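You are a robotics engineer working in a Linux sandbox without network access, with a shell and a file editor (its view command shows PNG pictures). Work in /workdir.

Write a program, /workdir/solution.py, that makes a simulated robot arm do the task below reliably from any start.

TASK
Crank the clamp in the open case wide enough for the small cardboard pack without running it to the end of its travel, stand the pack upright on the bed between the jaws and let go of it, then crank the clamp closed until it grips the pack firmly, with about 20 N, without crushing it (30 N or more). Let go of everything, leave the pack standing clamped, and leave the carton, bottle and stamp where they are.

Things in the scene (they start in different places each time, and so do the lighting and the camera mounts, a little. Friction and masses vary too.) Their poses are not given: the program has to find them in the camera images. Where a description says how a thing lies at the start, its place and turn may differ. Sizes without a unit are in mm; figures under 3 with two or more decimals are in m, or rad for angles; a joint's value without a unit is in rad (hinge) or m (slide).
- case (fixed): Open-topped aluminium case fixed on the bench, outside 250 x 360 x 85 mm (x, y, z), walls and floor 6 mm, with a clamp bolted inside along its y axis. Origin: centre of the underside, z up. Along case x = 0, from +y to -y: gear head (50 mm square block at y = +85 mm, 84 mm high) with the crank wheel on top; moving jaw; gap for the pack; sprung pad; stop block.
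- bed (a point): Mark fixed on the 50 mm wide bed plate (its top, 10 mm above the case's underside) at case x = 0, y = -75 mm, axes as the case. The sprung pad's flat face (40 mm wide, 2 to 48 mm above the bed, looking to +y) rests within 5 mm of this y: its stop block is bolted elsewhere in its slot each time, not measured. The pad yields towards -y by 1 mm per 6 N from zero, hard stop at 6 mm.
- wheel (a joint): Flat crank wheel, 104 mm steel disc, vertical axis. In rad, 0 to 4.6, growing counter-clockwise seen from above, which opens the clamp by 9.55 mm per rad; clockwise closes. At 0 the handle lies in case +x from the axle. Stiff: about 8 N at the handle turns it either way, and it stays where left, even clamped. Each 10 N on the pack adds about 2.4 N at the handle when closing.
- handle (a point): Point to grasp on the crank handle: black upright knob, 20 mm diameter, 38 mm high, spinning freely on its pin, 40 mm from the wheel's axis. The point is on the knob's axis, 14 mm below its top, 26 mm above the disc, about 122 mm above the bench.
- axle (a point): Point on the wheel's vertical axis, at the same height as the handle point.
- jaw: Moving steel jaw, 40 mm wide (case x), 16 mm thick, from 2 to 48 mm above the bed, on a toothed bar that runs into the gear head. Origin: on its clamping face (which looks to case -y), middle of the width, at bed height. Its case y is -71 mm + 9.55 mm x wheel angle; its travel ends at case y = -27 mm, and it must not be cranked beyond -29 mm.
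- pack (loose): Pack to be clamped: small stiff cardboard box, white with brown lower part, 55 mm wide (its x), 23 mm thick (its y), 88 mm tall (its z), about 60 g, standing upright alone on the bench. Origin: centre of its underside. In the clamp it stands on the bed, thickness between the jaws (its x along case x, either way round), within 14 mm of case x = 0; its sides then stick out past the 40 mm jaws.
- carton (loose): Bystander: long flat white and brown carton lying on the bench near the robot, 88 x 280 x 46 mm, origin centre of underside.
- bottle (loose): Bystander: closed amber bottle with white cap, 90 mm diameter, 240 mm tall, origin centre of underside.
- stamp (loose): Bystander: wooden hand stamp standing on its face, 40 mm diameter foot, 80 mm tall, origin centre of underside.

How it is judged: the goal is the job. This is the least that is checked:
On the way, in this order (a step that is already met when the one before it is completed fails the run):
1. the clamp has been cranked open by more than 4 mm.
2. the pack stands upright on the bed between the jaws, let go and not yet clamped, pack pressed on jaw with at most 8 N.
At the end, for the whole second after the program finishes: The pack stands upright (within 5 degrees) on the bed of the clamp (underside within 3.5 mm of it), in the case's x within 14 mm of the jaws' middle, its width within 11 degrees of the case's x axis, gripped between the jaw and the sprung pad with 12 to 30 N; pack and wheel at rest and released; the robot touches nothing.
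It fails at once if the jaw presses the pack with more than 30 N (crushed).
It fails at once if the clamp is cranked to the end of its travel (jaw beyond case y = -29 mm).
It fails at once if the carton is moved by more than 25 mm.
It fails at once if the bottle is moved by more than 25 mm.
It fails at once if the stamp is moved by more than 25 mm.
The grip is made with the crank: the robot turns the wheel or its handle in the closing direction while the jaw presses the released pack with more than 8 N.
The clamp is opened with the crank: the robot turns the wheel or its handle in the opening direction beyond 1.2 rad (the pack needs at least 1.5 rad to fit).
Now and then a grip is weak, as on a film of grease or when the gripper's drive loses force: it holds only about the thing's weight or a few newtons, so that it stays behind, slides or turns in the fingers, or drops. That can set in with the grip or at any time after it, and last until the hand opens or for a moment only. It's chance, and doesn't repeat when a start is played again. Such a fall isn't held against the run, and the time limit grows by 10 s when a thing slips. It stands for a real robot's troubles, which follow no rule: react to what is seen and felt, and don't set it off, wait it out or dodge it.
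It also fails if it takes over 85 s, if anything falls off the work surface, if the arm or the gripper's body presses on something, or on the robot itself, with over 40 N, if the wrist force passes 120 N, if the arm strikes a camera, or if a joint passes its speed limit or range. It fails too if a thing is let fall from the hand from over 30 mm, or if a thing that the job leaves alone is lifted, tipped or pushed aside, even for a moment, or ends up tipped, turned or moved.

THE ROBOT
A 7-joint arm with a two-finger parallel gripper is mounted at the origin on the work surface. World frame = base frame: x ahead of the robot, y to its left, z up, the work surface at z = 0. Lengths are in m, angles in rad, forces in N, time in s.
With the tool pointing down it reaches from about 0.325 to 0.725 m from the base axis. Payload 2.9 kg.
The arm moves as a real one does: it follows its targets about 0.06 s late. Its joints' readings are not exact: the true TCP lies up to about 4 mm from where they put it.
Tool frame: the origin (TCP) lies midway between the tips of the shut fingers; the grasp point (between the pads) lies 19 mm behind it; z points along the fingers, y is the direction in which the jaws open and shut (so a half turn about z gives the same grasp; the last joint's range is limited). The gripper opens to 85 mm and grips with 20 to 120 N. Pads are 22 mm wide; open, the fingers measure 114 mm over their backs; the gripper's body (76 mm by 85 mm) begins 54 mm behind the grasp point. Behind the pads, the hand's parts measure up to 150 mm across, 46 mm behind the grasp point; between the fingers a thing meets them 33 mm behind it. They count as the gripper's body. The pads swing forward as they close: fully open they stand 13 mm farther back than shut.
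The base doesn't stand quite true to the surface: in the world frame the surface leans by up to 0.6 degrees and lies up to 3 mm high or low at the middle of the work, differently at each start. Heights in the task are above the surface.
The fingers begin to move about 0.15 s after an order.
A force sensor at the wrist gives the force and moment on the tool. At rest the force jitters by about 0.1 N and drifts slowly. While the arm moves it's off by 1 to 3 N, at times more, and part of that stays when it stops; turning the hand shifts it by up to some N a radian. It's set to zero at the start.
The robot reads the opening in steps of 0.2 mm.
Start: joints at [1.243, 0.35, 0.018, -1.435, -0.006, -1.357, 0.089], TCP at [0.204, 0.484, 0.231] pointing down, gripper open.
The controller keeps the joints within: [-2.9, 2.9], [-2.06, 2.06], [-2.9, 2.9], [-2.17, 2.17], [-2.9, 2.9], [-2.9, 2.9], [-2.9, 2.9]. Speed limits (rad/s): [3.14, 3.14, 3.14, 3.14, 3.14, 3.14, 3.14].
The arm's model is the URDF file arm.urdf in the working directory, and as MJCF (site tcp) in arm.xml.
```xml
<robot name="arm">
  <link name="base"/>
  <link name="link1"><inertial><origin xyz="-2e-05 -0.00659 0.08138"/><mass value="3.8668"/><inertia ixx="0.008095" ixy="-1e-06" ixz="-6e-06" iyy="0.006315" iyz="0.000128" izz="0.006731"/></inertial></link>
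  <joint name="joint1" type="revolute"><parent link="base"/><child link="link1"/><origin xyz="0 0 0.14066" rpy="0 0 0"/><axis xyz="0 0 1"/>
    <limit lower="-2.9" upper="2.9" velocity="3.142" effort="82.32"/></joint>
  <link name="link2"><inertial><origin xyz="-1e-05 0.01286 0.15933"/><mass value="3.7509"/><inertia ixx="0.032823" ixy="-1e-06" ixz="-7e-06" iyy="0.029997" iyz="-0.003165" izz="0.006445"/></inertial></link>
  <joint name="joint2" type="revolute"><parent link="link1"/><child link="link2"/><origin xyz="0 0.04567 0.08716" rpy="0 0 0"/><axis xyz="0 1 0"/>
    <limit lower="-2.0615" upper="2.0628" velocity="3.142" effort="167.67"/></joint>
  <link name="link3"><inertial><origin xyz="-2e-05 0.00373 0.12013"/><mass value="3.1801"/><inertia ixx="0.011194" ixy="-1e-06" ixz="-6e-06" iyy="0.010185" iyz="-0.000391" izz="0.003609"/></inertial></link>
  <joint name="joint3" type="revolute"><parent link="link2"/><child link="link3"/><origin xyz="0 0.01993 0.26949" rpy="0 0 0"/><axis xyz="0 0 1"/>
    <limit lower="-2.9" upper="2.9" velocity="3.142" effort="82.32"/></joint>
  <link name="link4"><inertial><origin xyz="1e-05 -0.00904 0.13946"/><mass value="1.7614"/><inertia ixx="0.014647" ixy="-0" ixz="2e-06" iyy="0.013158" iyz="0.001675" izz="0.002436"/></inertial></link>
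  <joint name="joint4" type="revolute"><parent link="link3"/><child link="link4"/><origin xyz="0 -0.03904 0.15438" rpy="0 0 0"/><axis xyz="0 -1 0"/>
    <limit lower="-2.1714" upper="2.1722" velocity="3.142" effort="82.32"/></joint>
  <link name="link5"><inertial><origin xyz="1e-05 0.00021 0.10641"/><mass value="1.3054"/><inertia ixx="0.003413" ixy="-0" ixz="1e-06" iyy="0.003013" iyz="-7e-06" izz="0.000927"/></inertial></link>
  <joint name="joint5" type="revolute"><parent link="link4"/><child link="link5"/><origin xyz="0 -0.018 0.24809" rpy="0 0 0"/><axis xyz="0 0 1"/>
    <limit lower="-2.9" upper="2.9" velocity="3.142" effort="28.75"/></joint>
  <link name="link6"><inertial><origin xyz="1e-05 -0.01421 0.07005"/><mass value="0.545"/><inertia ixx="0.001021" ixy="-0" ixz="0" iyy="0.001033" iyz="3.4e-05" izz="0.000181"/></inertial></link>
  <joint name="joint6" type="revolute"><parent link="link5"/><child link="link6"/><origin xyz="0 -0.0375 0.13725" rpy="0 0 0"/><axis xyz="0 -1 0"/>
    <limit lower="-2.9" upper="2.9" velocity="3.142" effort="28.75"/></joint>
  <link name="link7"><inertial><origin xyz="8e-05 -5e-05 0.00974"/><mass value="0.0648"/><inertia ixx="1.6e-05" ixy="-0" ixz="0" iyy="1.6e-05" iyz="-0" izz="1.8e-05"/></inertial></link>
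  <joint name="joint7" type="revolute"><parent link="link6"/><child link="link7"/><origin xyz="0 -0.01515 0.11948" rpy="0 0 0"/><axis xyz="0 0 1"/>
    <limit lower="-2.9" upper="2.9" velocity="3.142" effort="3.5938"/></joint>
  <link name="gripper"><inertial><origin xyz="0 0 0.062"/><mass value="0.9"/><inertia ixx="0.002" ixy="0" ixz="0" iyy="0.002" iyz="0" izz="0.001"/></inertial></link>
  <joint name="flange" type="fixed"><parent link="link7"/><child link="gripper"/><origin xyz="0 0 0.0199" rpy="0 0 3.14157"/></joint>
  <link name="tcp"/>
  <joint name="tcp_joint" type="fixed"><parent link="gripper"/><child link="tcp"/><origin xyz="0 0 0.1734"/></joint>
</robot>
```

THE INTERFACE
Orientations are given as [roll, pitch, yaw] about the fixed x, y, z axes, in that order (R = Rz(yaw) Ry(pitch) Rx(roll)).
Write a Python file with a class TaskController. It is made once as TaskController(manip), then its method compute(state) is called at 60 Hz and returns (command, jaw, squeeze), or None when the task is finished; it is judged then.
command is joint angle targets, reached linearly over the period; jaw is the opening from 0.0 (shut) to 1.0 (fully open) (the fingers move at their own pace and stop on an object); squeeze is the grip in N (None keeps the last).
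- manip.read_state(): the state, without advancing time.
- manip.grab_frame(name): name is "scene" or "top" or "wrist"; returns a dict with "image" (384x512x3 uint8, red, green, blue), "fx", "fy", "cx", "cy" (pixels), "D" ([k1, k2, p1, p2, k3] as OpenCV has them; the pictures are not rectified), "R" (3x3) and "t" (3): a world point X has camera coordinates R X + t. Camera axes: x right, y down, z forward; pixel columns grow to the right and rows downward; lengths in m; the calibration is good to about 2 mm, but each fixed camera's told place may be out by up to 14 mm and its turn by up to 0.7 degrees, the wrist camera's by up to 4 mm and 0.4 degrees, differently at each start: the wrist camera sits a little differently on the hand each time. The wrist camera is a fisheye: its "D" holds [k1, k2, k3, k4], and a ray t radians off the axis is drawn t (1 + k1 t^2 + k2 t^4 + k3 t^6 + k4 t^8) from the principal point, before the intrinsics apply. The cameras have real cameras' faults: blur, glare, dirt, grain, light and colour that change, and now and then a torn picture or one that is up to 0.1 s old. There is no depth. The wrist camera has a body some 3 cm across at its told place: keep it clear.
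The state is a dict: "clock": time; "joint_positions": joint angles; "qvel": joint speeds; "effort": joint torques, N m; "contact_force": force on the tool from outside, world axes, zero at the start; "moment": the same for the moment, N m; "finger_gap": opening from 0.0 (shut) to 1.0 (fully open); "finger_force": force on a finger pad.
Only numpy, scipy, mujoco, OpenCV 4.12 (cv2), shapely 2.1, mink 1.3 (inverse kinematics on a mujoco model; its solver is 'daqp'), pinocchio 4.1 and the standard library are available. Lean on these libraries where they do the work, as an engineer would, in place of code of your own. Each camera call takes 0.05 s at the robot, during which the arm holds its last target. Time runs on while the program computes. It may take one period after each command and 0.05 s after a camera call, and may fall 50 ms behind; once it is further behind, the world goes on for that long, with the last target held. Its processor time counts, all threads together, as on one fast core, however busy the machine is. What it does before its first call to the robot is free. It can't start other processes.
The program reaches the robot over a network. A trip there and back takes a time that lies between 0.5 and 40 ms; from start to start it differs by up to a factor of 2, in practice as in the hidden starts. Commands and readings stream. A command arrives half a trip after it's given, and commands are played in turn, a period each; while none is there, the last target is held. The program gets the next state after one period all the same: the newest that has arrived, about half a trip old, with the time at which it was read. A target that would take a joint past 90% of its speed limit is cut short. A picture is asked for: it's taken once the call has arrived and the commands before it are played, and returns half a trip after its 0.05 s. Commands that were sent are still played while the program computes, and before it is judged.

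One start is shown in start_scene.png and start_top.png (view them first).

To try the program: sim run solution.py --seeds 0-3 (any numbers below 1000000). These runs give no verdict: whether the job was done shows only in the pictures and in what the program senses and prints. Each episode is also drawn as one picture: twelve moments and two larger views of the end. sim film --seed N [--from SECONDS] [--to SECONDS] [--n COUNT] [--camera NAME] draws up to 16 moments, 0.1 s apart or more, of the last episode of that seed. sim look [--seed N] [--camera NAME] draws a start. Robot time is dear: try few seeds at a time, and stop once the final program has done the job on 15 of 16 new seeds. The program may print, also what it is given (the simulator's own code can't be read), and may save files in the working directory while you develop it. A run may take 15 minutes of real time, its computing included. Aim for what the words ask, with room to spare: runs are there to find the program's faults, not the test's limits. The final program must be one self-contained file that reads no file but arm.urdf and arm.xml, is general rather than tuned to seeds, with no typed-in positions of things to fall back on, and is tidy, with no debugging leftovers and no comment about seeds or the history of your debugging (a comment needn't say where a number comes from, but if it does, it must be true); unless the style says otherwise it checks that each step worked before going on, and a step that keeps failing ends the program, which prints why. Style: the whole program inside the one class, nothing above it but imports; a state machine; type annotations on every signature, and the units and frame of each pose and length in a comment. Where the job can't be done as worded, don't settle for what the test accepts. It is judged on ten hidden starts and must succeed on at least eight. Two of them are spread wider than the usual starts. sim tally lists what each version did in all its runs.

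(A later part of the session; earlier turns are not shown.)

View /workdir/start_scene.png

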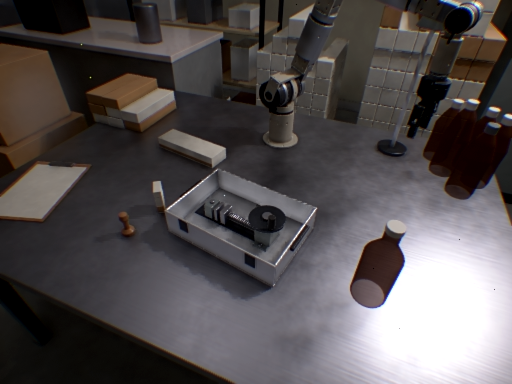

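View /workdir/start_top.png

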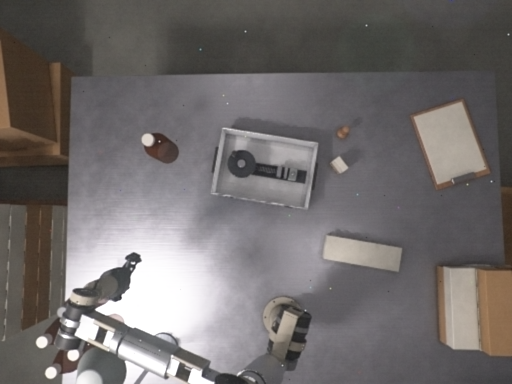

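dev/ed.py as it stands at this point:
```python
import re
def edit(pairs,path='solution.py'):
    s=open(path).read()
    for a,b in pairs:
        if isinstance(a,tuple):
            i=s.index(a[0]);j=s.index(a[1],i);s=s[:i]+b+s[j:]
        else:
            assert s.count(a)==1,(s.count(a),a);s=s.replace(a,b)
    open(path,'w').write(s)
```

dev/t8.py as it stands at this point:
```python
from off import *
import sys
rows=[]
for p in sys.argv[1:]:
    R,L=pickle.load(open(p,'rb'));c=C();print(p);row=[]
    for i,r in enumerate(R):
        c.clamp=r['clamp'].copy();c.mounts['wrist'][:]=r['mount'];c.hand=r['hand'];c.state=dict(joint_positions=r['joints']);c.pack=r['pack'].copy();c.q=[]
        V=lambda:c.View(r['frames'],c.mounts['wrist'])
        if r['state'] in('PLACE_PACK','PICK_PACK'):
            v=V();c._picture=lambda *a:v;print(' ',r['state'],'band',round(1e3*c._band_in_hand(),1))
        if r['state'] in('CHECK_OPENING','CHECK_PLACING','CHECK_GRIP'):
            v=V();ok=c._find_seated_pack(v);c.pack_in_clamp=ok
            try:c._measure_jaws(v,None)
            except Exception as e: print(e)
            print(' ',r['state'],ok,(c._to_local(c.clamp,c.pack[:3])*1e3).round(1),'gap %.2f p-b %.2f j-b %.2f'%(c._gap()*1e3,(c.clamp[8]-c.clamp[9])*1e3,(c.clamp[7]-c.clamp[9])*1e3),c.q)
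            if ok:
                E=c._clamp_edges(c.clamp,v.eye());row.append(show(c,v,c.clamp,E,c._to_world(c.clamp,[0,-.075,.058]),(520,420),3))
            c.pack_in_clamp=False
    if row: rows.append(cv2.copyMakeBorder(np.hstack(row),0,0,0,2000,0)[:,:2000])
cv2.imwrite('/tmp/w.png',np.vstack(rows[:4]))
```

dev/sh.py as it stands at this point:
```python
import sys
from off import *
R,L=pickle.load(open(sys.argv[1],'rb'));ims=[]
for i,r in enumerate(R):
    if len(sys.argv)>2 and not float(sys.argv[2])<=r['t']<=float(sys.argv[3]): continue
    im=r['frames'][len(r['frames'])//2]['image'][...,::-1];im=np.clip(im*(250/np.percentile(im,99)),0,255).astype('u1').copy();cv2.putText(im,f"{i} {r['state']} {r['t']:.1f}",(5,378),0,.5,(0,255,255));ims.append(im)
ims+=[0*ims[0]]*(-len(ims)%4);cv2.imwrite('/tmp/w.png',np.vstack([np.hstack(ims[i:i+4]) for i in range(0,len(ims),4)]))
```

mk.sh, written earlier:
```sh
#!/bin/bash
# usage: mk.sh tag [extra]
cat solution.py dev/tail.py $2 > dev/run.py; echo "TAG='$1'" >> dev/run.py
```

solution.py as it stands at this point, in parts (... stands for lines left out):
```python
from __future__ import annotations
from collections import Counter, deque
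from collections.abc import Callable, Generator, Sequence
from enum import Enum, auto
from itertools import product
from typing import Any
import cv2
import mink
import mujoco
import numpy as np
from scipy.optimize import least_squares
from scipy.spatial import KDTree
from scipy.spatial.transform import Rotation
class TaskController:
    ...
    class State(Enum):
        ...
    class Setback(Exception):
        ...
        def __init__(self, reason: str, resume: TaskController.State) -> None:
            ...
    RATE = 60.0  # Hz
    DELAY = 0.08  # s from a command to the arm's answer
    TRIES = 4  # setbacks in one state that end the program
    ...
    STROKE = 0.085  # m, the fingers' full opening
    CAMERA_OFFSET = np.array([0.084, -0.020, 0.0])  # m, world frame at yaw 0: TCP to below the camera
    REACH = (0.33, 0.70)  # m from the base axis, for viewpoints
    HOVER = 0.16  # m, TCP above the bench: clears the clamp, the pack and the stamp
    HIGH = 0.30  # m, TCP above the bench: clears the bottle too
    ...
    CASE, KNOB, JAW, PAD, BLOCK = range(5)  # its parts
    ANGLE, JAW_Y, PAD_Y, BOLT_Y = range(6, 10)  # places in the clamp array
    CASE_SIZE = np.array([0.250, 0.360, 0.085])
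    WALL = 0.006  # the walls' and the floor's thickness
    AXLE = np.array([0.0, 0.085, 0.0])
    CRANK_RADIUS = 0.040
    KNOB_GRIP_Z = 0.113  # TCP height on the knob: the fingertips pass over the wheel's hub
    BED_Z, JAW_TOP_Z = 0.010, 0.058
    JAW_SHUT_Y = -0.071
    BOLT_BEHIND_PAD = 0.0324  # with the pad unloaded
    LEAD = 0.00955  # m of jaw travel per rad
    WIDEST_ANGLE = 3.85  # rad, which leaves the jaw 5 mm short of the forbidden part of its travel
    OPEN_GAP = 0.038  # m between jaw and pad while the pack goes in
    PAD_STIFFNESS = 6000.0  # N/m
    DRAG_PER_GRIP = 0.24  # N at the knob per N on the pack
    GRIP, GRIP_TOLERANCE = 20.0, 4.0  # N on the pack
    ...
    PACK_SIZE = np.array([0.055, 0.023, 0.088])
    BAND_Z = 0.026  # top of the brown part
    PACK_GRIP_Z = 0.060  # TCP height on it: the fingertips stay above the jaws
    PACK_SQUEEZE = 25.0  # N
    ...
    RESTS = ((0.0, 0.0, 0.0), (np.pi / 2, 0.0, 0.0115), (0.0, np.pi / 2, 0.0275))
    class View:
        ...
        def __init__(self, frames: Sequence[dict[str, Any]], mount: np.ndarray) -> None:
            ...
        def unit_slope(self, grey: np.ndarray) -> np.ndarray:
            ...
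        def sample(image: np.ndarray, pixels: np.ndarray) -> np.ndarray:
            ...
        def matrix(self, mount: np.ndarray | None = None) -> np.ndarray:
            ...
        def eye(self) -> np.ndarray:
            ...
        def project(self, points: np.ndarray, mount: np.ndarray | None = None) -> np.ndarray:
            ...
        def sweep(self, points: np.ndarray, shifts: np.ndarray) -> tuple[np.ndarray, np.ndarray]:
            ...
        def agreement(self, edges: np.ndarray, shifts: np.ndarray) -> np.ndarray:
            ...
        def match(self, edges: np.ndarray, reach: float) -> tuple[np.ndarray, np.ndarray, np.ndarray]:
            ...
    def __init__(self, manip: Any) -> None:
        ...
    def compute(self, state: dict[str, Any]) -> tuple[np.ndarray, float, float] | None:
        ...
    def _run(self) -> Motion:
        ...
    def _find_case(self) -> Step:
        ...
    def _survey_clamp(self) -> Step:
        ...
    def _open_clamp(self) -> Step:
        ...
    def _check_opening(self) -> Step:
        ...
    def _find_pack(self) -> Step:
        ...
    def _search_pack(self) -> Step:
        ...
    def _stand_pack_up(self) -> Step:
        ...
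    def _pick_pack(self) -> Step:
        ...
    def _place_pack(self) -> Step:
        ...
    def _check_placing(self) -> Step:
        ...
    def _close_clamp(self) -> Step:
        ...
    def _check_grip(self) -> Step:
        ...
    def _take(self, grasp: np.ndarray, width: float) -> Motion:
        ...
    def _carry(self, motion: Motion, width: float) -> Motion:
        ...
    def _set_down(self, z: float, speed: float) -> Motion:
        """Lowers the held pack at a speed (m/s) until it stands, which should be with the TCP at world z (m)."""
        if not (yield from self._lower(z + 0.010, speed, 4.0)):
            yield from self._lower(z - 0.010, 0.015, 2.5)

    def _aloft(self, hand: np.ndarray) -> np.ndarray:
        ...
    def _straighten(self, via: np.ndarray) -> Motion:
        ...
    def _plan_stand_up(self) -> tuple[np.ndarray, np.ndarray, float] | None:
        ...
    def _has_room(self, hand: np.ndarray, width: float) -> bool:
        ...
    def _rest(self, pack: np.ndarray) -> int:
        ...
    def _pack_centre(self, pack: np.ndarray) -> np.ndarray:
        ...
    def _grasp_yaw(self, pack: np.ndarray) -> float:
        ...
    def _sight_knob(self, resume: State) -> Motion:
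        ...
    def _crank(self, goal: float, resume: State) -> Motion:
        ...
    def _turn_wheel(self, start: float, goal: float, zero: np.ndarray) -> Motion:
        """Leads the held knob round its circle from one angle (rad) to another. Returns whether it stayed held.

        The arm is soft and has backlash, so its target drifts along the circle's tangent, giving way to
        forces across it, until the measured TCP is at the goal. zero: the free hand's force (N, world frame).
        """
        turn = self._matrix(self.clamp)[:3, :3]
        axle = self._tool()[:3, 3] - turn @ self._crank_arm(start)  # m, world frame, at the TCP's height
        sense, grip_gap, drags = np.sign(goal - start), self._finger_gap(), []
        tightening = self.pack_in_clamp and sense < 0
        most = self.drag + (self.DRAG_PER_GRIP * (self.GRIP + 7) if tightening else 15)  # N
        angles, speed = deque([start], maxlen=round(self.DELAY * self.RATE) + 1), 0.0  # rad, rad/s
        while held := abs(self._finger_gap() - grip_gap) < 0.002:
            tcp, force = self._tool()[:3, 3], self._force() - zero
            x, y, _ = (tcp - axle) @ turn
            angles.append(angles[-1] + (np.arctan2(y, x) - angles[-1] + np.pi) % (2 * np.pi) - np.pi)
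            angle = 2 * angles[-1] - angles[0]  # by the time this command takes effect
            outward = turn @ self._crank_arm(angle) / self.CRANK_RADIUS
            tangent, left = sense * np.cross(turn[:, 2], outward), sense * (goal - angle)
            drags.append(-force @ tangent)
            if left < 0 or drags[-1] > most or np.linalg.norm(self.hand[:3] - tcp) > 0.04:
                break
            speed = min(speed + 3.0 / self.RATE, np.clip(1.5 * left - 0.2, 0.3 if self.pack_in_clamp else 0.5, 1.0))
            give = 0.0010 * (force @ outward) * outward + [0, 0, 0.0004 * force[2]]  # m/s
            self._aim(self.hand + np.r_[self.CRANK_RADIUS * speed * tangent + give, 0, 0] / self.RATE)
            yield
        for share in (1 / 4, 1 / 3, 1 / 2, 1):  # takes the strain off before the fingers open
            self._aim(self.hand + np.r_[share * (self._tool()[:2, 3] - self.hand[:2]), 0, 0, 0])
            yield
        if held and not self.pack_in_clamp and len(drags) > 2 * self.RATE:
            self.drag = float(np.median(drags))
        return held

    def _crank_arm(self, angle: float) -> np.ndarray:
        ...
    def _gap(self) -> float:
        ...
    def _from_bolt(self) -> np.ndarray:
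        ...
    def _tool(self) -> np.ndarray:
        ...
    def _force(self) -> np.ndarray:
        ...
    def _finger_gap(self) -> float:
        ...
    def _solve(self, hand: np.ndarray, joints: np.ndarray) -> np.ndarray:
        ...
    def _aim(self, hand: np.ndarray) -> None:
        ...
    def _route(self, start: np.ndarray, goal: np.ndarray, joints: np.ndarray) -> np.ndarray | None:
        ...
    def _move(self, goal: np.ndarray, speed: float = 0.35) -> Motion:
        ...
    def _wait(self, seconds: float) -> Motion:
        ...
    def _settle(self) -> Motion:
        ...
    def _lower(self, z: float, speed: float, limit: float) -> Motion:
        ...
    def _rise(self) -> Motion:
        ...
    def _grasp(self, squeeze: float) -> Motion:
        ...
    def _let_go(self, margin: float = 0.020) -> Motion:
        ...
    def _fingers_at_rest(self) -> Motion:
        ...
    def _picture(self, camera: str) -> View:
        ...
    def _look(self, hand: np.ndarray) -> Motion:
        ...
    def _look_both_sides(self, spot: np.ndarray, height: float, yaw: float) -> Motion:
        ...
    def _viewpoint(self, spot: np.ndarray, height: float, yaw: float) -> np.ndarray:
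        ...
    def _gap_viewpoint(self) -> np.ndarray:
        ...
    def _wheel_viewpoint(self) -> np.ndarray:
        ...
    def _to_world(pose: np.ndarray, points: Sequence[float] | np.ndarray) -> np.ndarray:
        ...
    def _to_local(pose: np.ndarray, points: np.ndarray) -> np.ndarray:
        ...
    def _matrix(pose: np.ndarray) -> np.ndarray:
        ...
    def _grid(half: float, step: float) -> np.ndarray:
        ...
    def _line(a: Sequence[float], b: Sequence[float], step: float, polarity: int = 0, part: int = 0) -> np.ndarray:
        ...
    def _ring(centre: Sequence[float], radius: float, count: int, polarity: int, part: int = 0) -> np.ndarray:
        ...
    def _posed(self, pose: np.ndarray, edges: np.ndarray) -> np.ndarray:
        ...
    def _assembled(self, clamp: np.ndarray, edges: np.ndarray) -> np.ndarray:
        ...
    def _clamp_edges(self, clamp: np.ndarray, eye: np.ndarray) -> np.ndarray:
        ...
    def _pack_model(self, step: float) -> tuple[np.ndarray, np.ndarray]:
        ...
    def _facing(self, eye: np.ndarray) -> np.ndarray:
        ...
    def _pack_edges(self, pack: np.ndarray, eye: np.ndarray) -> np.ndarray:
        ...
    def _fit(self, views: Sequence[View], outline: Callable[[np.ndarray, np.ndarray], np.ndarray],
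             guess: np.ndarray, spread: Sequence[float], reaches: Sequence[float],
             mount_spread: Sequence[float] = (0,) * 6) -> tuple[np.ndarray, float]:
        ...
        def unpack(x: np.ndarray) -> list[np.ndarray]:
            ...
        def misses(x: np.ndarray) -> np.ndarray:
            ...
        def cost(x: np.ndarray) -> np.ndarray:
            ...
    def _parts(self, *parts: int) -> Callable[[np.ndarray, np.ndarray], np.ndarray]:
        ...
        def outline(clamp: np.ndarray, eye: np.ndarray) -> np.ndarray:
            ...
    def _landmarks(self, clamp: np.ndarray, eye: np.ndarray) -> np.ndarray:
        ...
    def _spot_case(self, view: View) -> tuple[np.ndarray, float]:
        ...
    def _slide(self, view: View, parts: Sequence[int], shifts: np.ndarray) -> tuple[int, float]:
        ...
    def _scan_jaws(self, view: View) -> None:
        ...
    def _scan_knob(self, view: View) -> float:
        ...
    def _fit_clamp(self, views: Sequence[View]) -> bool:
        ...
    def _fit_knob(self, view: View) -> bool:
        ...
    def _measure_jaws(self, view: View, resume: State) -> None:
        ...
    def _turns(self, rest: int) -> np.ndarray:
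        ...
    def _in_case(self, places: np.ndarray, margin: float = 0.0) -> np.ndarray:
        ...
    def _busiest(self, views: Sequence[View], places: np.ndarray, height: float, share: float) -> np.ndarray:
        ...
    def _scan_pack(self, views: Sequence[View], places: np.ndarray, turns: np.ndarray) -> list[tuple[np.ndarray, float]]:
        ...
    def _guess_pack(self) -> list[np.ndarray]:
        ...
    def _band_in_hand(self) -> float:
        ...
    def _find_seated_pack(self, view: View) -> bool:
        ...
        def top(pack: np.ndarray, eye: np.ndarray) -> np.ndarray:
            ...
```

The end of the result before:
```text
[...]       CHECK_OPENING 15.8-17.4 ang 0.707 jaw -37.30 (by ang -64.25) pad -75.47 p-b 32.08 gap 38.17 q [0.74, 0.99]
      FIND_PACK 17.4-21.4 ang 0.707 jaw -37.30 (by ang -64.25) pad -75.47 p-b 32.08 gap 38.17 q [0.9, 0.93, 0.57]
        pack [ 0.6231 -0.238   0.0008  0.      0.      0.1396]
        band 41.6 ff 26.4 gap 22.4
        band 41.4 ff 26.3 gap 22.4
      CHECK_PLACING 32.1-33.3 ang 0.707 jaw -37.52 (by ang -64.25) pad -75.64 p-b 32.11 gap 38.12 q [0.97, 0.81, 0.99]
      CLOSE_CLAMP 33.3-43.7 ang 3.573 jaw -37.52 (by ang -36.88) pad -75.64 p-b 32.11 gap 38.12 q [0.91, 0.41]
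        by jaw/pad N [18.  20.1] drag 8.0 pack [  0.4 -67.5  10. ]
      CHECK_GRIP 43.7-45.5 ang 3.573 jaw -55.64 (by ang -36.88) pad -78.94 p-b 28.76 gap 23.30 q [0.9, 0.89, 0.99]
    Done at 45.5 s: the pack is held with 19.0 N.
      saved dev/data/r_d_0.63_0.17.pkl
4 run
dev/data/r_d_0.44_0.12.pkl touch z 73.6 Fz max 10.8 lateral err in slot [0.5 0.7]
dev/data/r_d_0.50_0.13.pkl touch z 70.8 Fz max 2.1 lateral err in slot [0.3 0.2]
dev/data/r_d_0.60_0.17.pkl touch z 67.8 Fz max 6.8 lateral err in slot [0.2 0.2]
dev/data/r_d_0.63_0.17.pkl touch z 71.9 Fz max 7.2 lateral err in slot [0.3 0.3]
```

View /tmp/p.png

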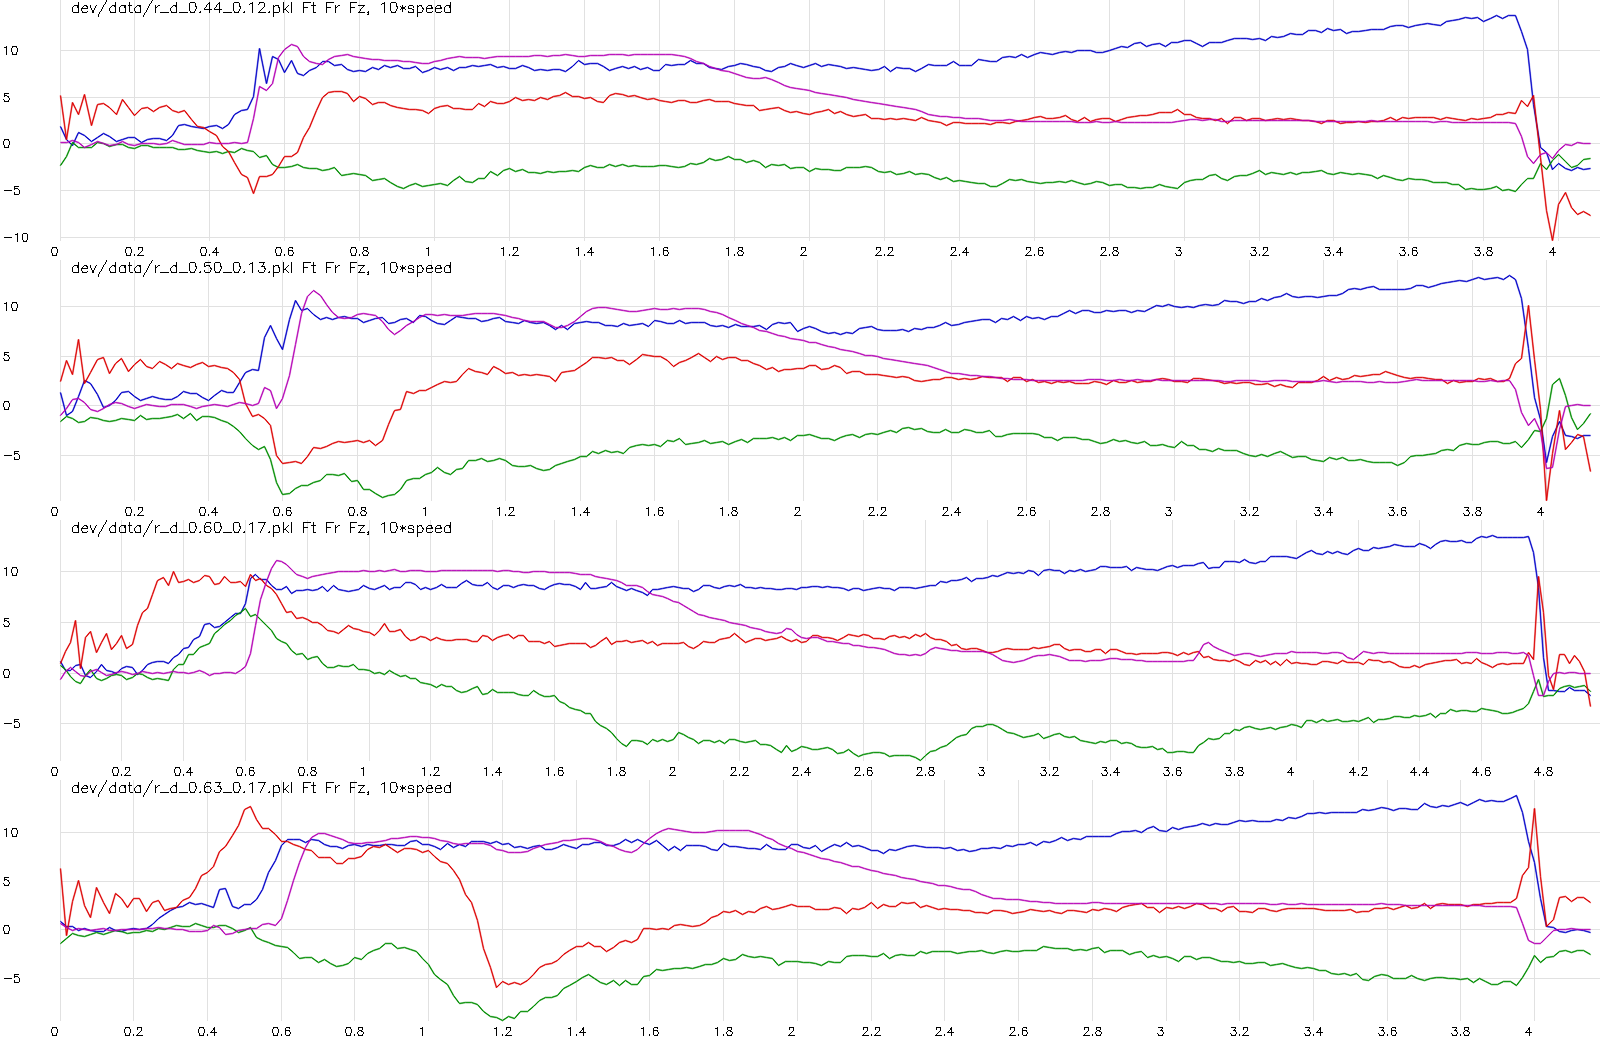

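```bash
cd /workdir; cat > /tmp/e5.py <<'EOF'
import sys;sys.path.insert(0,'dev')
from ed import edit
edit([
('''        for share in (1 / 4, 1 / 3, 1 / 2, 1):  # takes the strain off before the fingers open
            self._aim(self.hand + np.r_[share * (self._tool()[:2, 3] - self.hand[:2]), 0, 0, 0])
''','''        for _ in range(8):  # takes most of the strain off before the fingers open
            self._aim(self.hand + np.r_[(self._tool()[:2, 3] - self.hand[:2]) / 8, 0, 0, 0])
'''),
('z - 0.010, 0.015, 2.5','z - 0.010, 0.015, 3.5'),
])
EOF
python /tmp/e5.py
cat > dev/fault.py <<'EOF'

_B2=TaskController
class TaskController(_B2):
    held_since=None;fired=None
    def compute(s,state):
        r=super().compute(state)
        if r is None: return r
        t=state['clock']
        if s.cur==FAULT[0] and state['finger_force']>10 and s.held_since is None: s.held_since=t
        if s.held_since is not None and s.fired is None and t>s.held_since+FAULT[1]: s.fired=t;print('  INJECTED',round(t,1),s.hand.round(3))
        if s.fired is not None and t<s.fired+FAULT[2]: return r[0],FAULT[3],r[2]
        return r
EOF
runf(){ dev/mk.sh $1 dev/fault.py; echo "FAULT=$3" >> dev/run.py; sim run dev/run.py --seeds $2 | grep -v "FIND_CASE\|SURVEY\|  case"; }; declare -f runf > dev/runf.sh
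runf f1 15 "('PLACE_PACK',0.55,0.2,0.38)"; runf f2 17 "('CLOSE_CLAMP',1.2,0.5,0.6)"
```

```text
seed 15: ran (50.17 s, 2.05 s of it while the program computed)
  peaks (forces smoothed over 0.04 s; joint_speed as a share of its limit): {'wrist_N': 14.34, 'joint_speed': 0.78}
  printed:
      OPEN_CLAMP 7.0-15.1 ang 0.669 jaw -64.83 (by ang -64.62) pad -78.92 p-b 32.15 gap 14.09 q [0.9, 0.81]
      CHECK_OPENING 15.1-16.8 ang 0.669 jaw -41.18 (by ang -64.62) pad -79.38 p-b 32.14 gap 38.20 q [0.8, 0.99]
      FIND_PACK 16.8-22.1 ang 0.669 jaw -41.18 (by ang -64.62) pad -79.38 p-b 32.14 gap 38.20 q [0.92, 0.89, 0.7]
        pack [ 0.5392 -0.3897 -0.0049  0.      0.      2.5027]
        band 40.7 ff 25.6 gap 22.4
        band 41.2 ff 25.4 gap 22.4
      PICK_PACK 22.1-25.9 ang 0.669 jaw -41.18 (by ang -64.62) pad -79.38 p-b 32.14 gap 38.20 q []
      INJECTED 26.4 [ 0.536 -0.364  0.173 -0.622  0.   ]
      PLACE_PACK 25.9-27.5 ang 0.669 jaw -41.18 (by ang -64.62) pad -79.38 p-b 32.14 gap 38.20 q []
    27.5 s, PLACE_PACK: the pack slipped out of the fingers
      SEARCH_PACK 27.5-30.5 ang 0.669 jaw -41.18 (by ang -64.62) pad -79.38 p-b 32.14 gap 38.20 q []
      FIND_PACK 30.5-34.1 ang 0.669 jaw -41.18 (by ang -64.62) pad -79.38 p-b 32.14 gap 38.20 q [0.34]
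        pack [ 0.5206 -0.2445 -0.0049  0.      0.      2.5027]
    34.1 s, FIND_PACK: no pack where it was expected
      FIND_PACK 34.1-36.9 ang 0.669 jaw -41.18 (by ang -64.62) pad -79.38 p-b 32.14 gap 38.20 q [0.36]
        pack [ 0.5818 -0.2966  0.0176  0.      1.5708  0.2126]
      STAND_PACK_UP 36.9-36.9 ang 0.669 jaw -41.18 (by ang -64.62) pad -79.38 p-b 32.14 gap 38.20 q []
    36.9 s, STAND_PACK_UP: there is no room for the hand at the fallen pack
      FIND_PACK 36.9-39.0 ang 0.669 jaw -41.18 (by ang -64.62) pad -79.38 p-b 32.14 gap 38.20 q [0.27]
        pack [ 0.5818 -0.2966  0.0176  0.      1.5708  0.2126]
    39.0 s, FIND_PACK: no pack where it was expected
      SEARCH_PACK 39.0-41.9 ang 0.669 jaw -41.18 (by ang -64.62) pad -79.38 p-b 32.14 gap 38.20 q []
      FIND_PACK 41.9-45.8 ang 0.669 jaw -41.18 (by ang -64.62) pad -79.38 p-b 32.14 gap 38.20 q [0.34]
        pack [ 0.5818 -0.2966  0.0176  0.      1.5708  0.2126]
    45.8 s, FIND_PACK: no pack where it was expected
      FIND_PACK 45.8-48.5 ang 0.669 jaw -41.18 (by ang -64.62) pad -79.38 p-b 32.14 gap 38.20 q [0.23]
        pack [ 0.5818 -0.2966  0.0176  0.      1.5708  0.2126]
    48.5 s, FIND_PACK: no pack where it was expected
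    Giving up: FIND_PACK failed 4 times.
      saved dev/data/r_f1_0.50_0.15.pkl
seed 15 drawn, picture: /workdir/pics/film_18_15.png
1 run
seed 17: ran (60.67 s, 0.51 s of it while the program computed)
  peaks (forces smoothed over 0.04 s; joint_speed as a share of its limit): {'wrist_N': 15.26, 'joint_speed': 0.78}
  printed:
      OPEN_CLAMP 8.1-17.1 ang 0.445 jaw -67.36 (by ang -66.75) pad -76.81 p-b 32.51 gap 9.45 q [0.89, 0.76]
      CHECK_OPENING 17.1-19.3 ang 0.445 jaw -38.45 (by ang -66.75) pad -76.89 p-b 32.29 gap 38.44 q [0.89, 0.97]
      FIND_PACK 19.3-24.1 ang 0.445 jaw -38.45 (by ang -66.75) pad -76.89 p-b 32.29 gap 38.44 q [0.97, 0.94, 0.63]
        pack [ 0.4637 -0.3788 -0.0015  0.      0.      1.4498]
        band 40.2 ff 26.7 gap 22.4
        band 39.2 ff 26.5 gap 22.4
      PICK_PACK 24.1-28.6 ang 0.445 jaw -38.45 (by ang -66.75) pad -76.89 p-b 32.29 gap 38.44 q []
      PLACE_PACK 28.6-34.4 ang 0.445 jaw -38.45 (by ang -66.75) pad -76.89 p-b 32.29 gap 38.44 q []
      CHECK_PLACING 34.4-35.5 ang 0.445 jaw -38.26 (by ang -66.75) pad -77.06 p-b 32.30 gap 38.81 q [0.89, 0.89, 0.97]
      INJECTED 41.2 [ 0.626  0.129  0.114 -1.662  0.   ]
      CLOSE_CLAMP 35.5-42.7 ang 3.373 jaw -38.26 (by ang -38.78) pad -77.06 p-b 32.30 gap 38.81 q [0.88, 0.49]
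    42.7 s, CLOSE_CLAMP: the knob slipped in the fingers
        by jaw/pad N [-59.5  -0.5] drag 8.2 pack [ -0.4 -59.   10. ]
      CHECK_GRIP 42.7-44.9 ang 3.373 jaw -43.73 (by ang -38.78) pad -76.94 p-b 32.38 gap 33.21 q [0.79, 0.9, 0.94]
    44.9 s, CHECK_GRIP: the pack is held with 0 N
      CLOSE_CLAMP 44.9-54.8 ang 2.850 jaw -43.73 (by ang -43.78) pad -76.94 p-b 32.38 gap 33.21 q [0.87, 0.65]
        by jaw/pad N [ 19.4 -13.3] drag 8.2 pack [ -0.3 -70.   10. ]
      CHECK_GRIP 54.8-57.0 ang 2.850 jaw -56.83 (by ang -43.78) pad -74.75 p-b 34.51 gap 17.92 q [0.84, 0.88, 0.97]
    57.0 s, CHECK_GRIP: jaw and pad show different forces
        by jaw/pad N [ 20.8 -13.7] drag 8.2 pack [ -0.2 -69.9  10. ]
      CHECK_GRIP 57.0-58.0 ang 2.850 jaw -56.99 (by ang -43.78) pad -74.61 p-b 34.59 gap 17.62 q [0.86, 0.89, 0.97]
    58.0 s, CHECK_GRIP: jaw and pad show different forces
        by jaw/pad N [ 20.7 -13.7] drag 8.2 pack [ -0.1 -69.9  10. ]
      CHECK_GRIP 58.0-59.0 ang 2.850 jaw -56.96 (by ang -43.78) pad -74.60 p-b 34.58 gap 17.64 q [0.89, 0.89, 0.97]
    59.0 s, CHECK_GRIP: jaw and pad show different forces
    Giving up: CHECK_GRIP failed 4 times.
      saved dev/data/r_f2_0.65_0.01.pkl
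seed 17 drawn, picture: /workdir/pics/film_19_17.png
1 run
```

```bash
cd /workdir; export OMP_NUM_THREADS=1; python dev/t8.py dev/data/r_f2*; cp /tmp/w.png /tmp/w2.png; python dev/sh.py dev/data/r_f1* 25 42
```

View /tmp/w.png

View /tmp/w2.png

```text
dev/data/r_f2_0.65_0.01.pkl
  CHECK_OPENING False [-650.2  -72.5    2.6] gap 38.44 p-b 32.29 j-b 70.73 [0.42, 0.89, 0.97]
  PICK_PACK band 40.2
  PICK_PACK band 39.2
  CHECK_PLACING True [ -0.3 -58.9  10. ] gap 38.81 p-b 32.30 j-b 71.10 [0.89, 0.89, 0.97]
  CHECK_GRIP True [ -0.4 -59.   10. ] gap 33.21 p-b 32.38 j-b 65.59 [0.79, 0.9, 0.94]
  CHECK_GRIP True [ -0.3 -70.   10. ] gap 17.92 p-b 34.51 j-b 52.43 [0.84, 0.88, 0.97]
  CHECK_GRIP True [ -0.2 -69.9  10. ] gap 17.62 p-b 34.59 j-b 52.21 [0.86, 0.89, 0.97]
  CHECK_GRIP True [ -0.1 -69.9  10. ] gap 17.64 p-b 34.58 j-b 52.22 [0.89, 0.89, 0.97]
```

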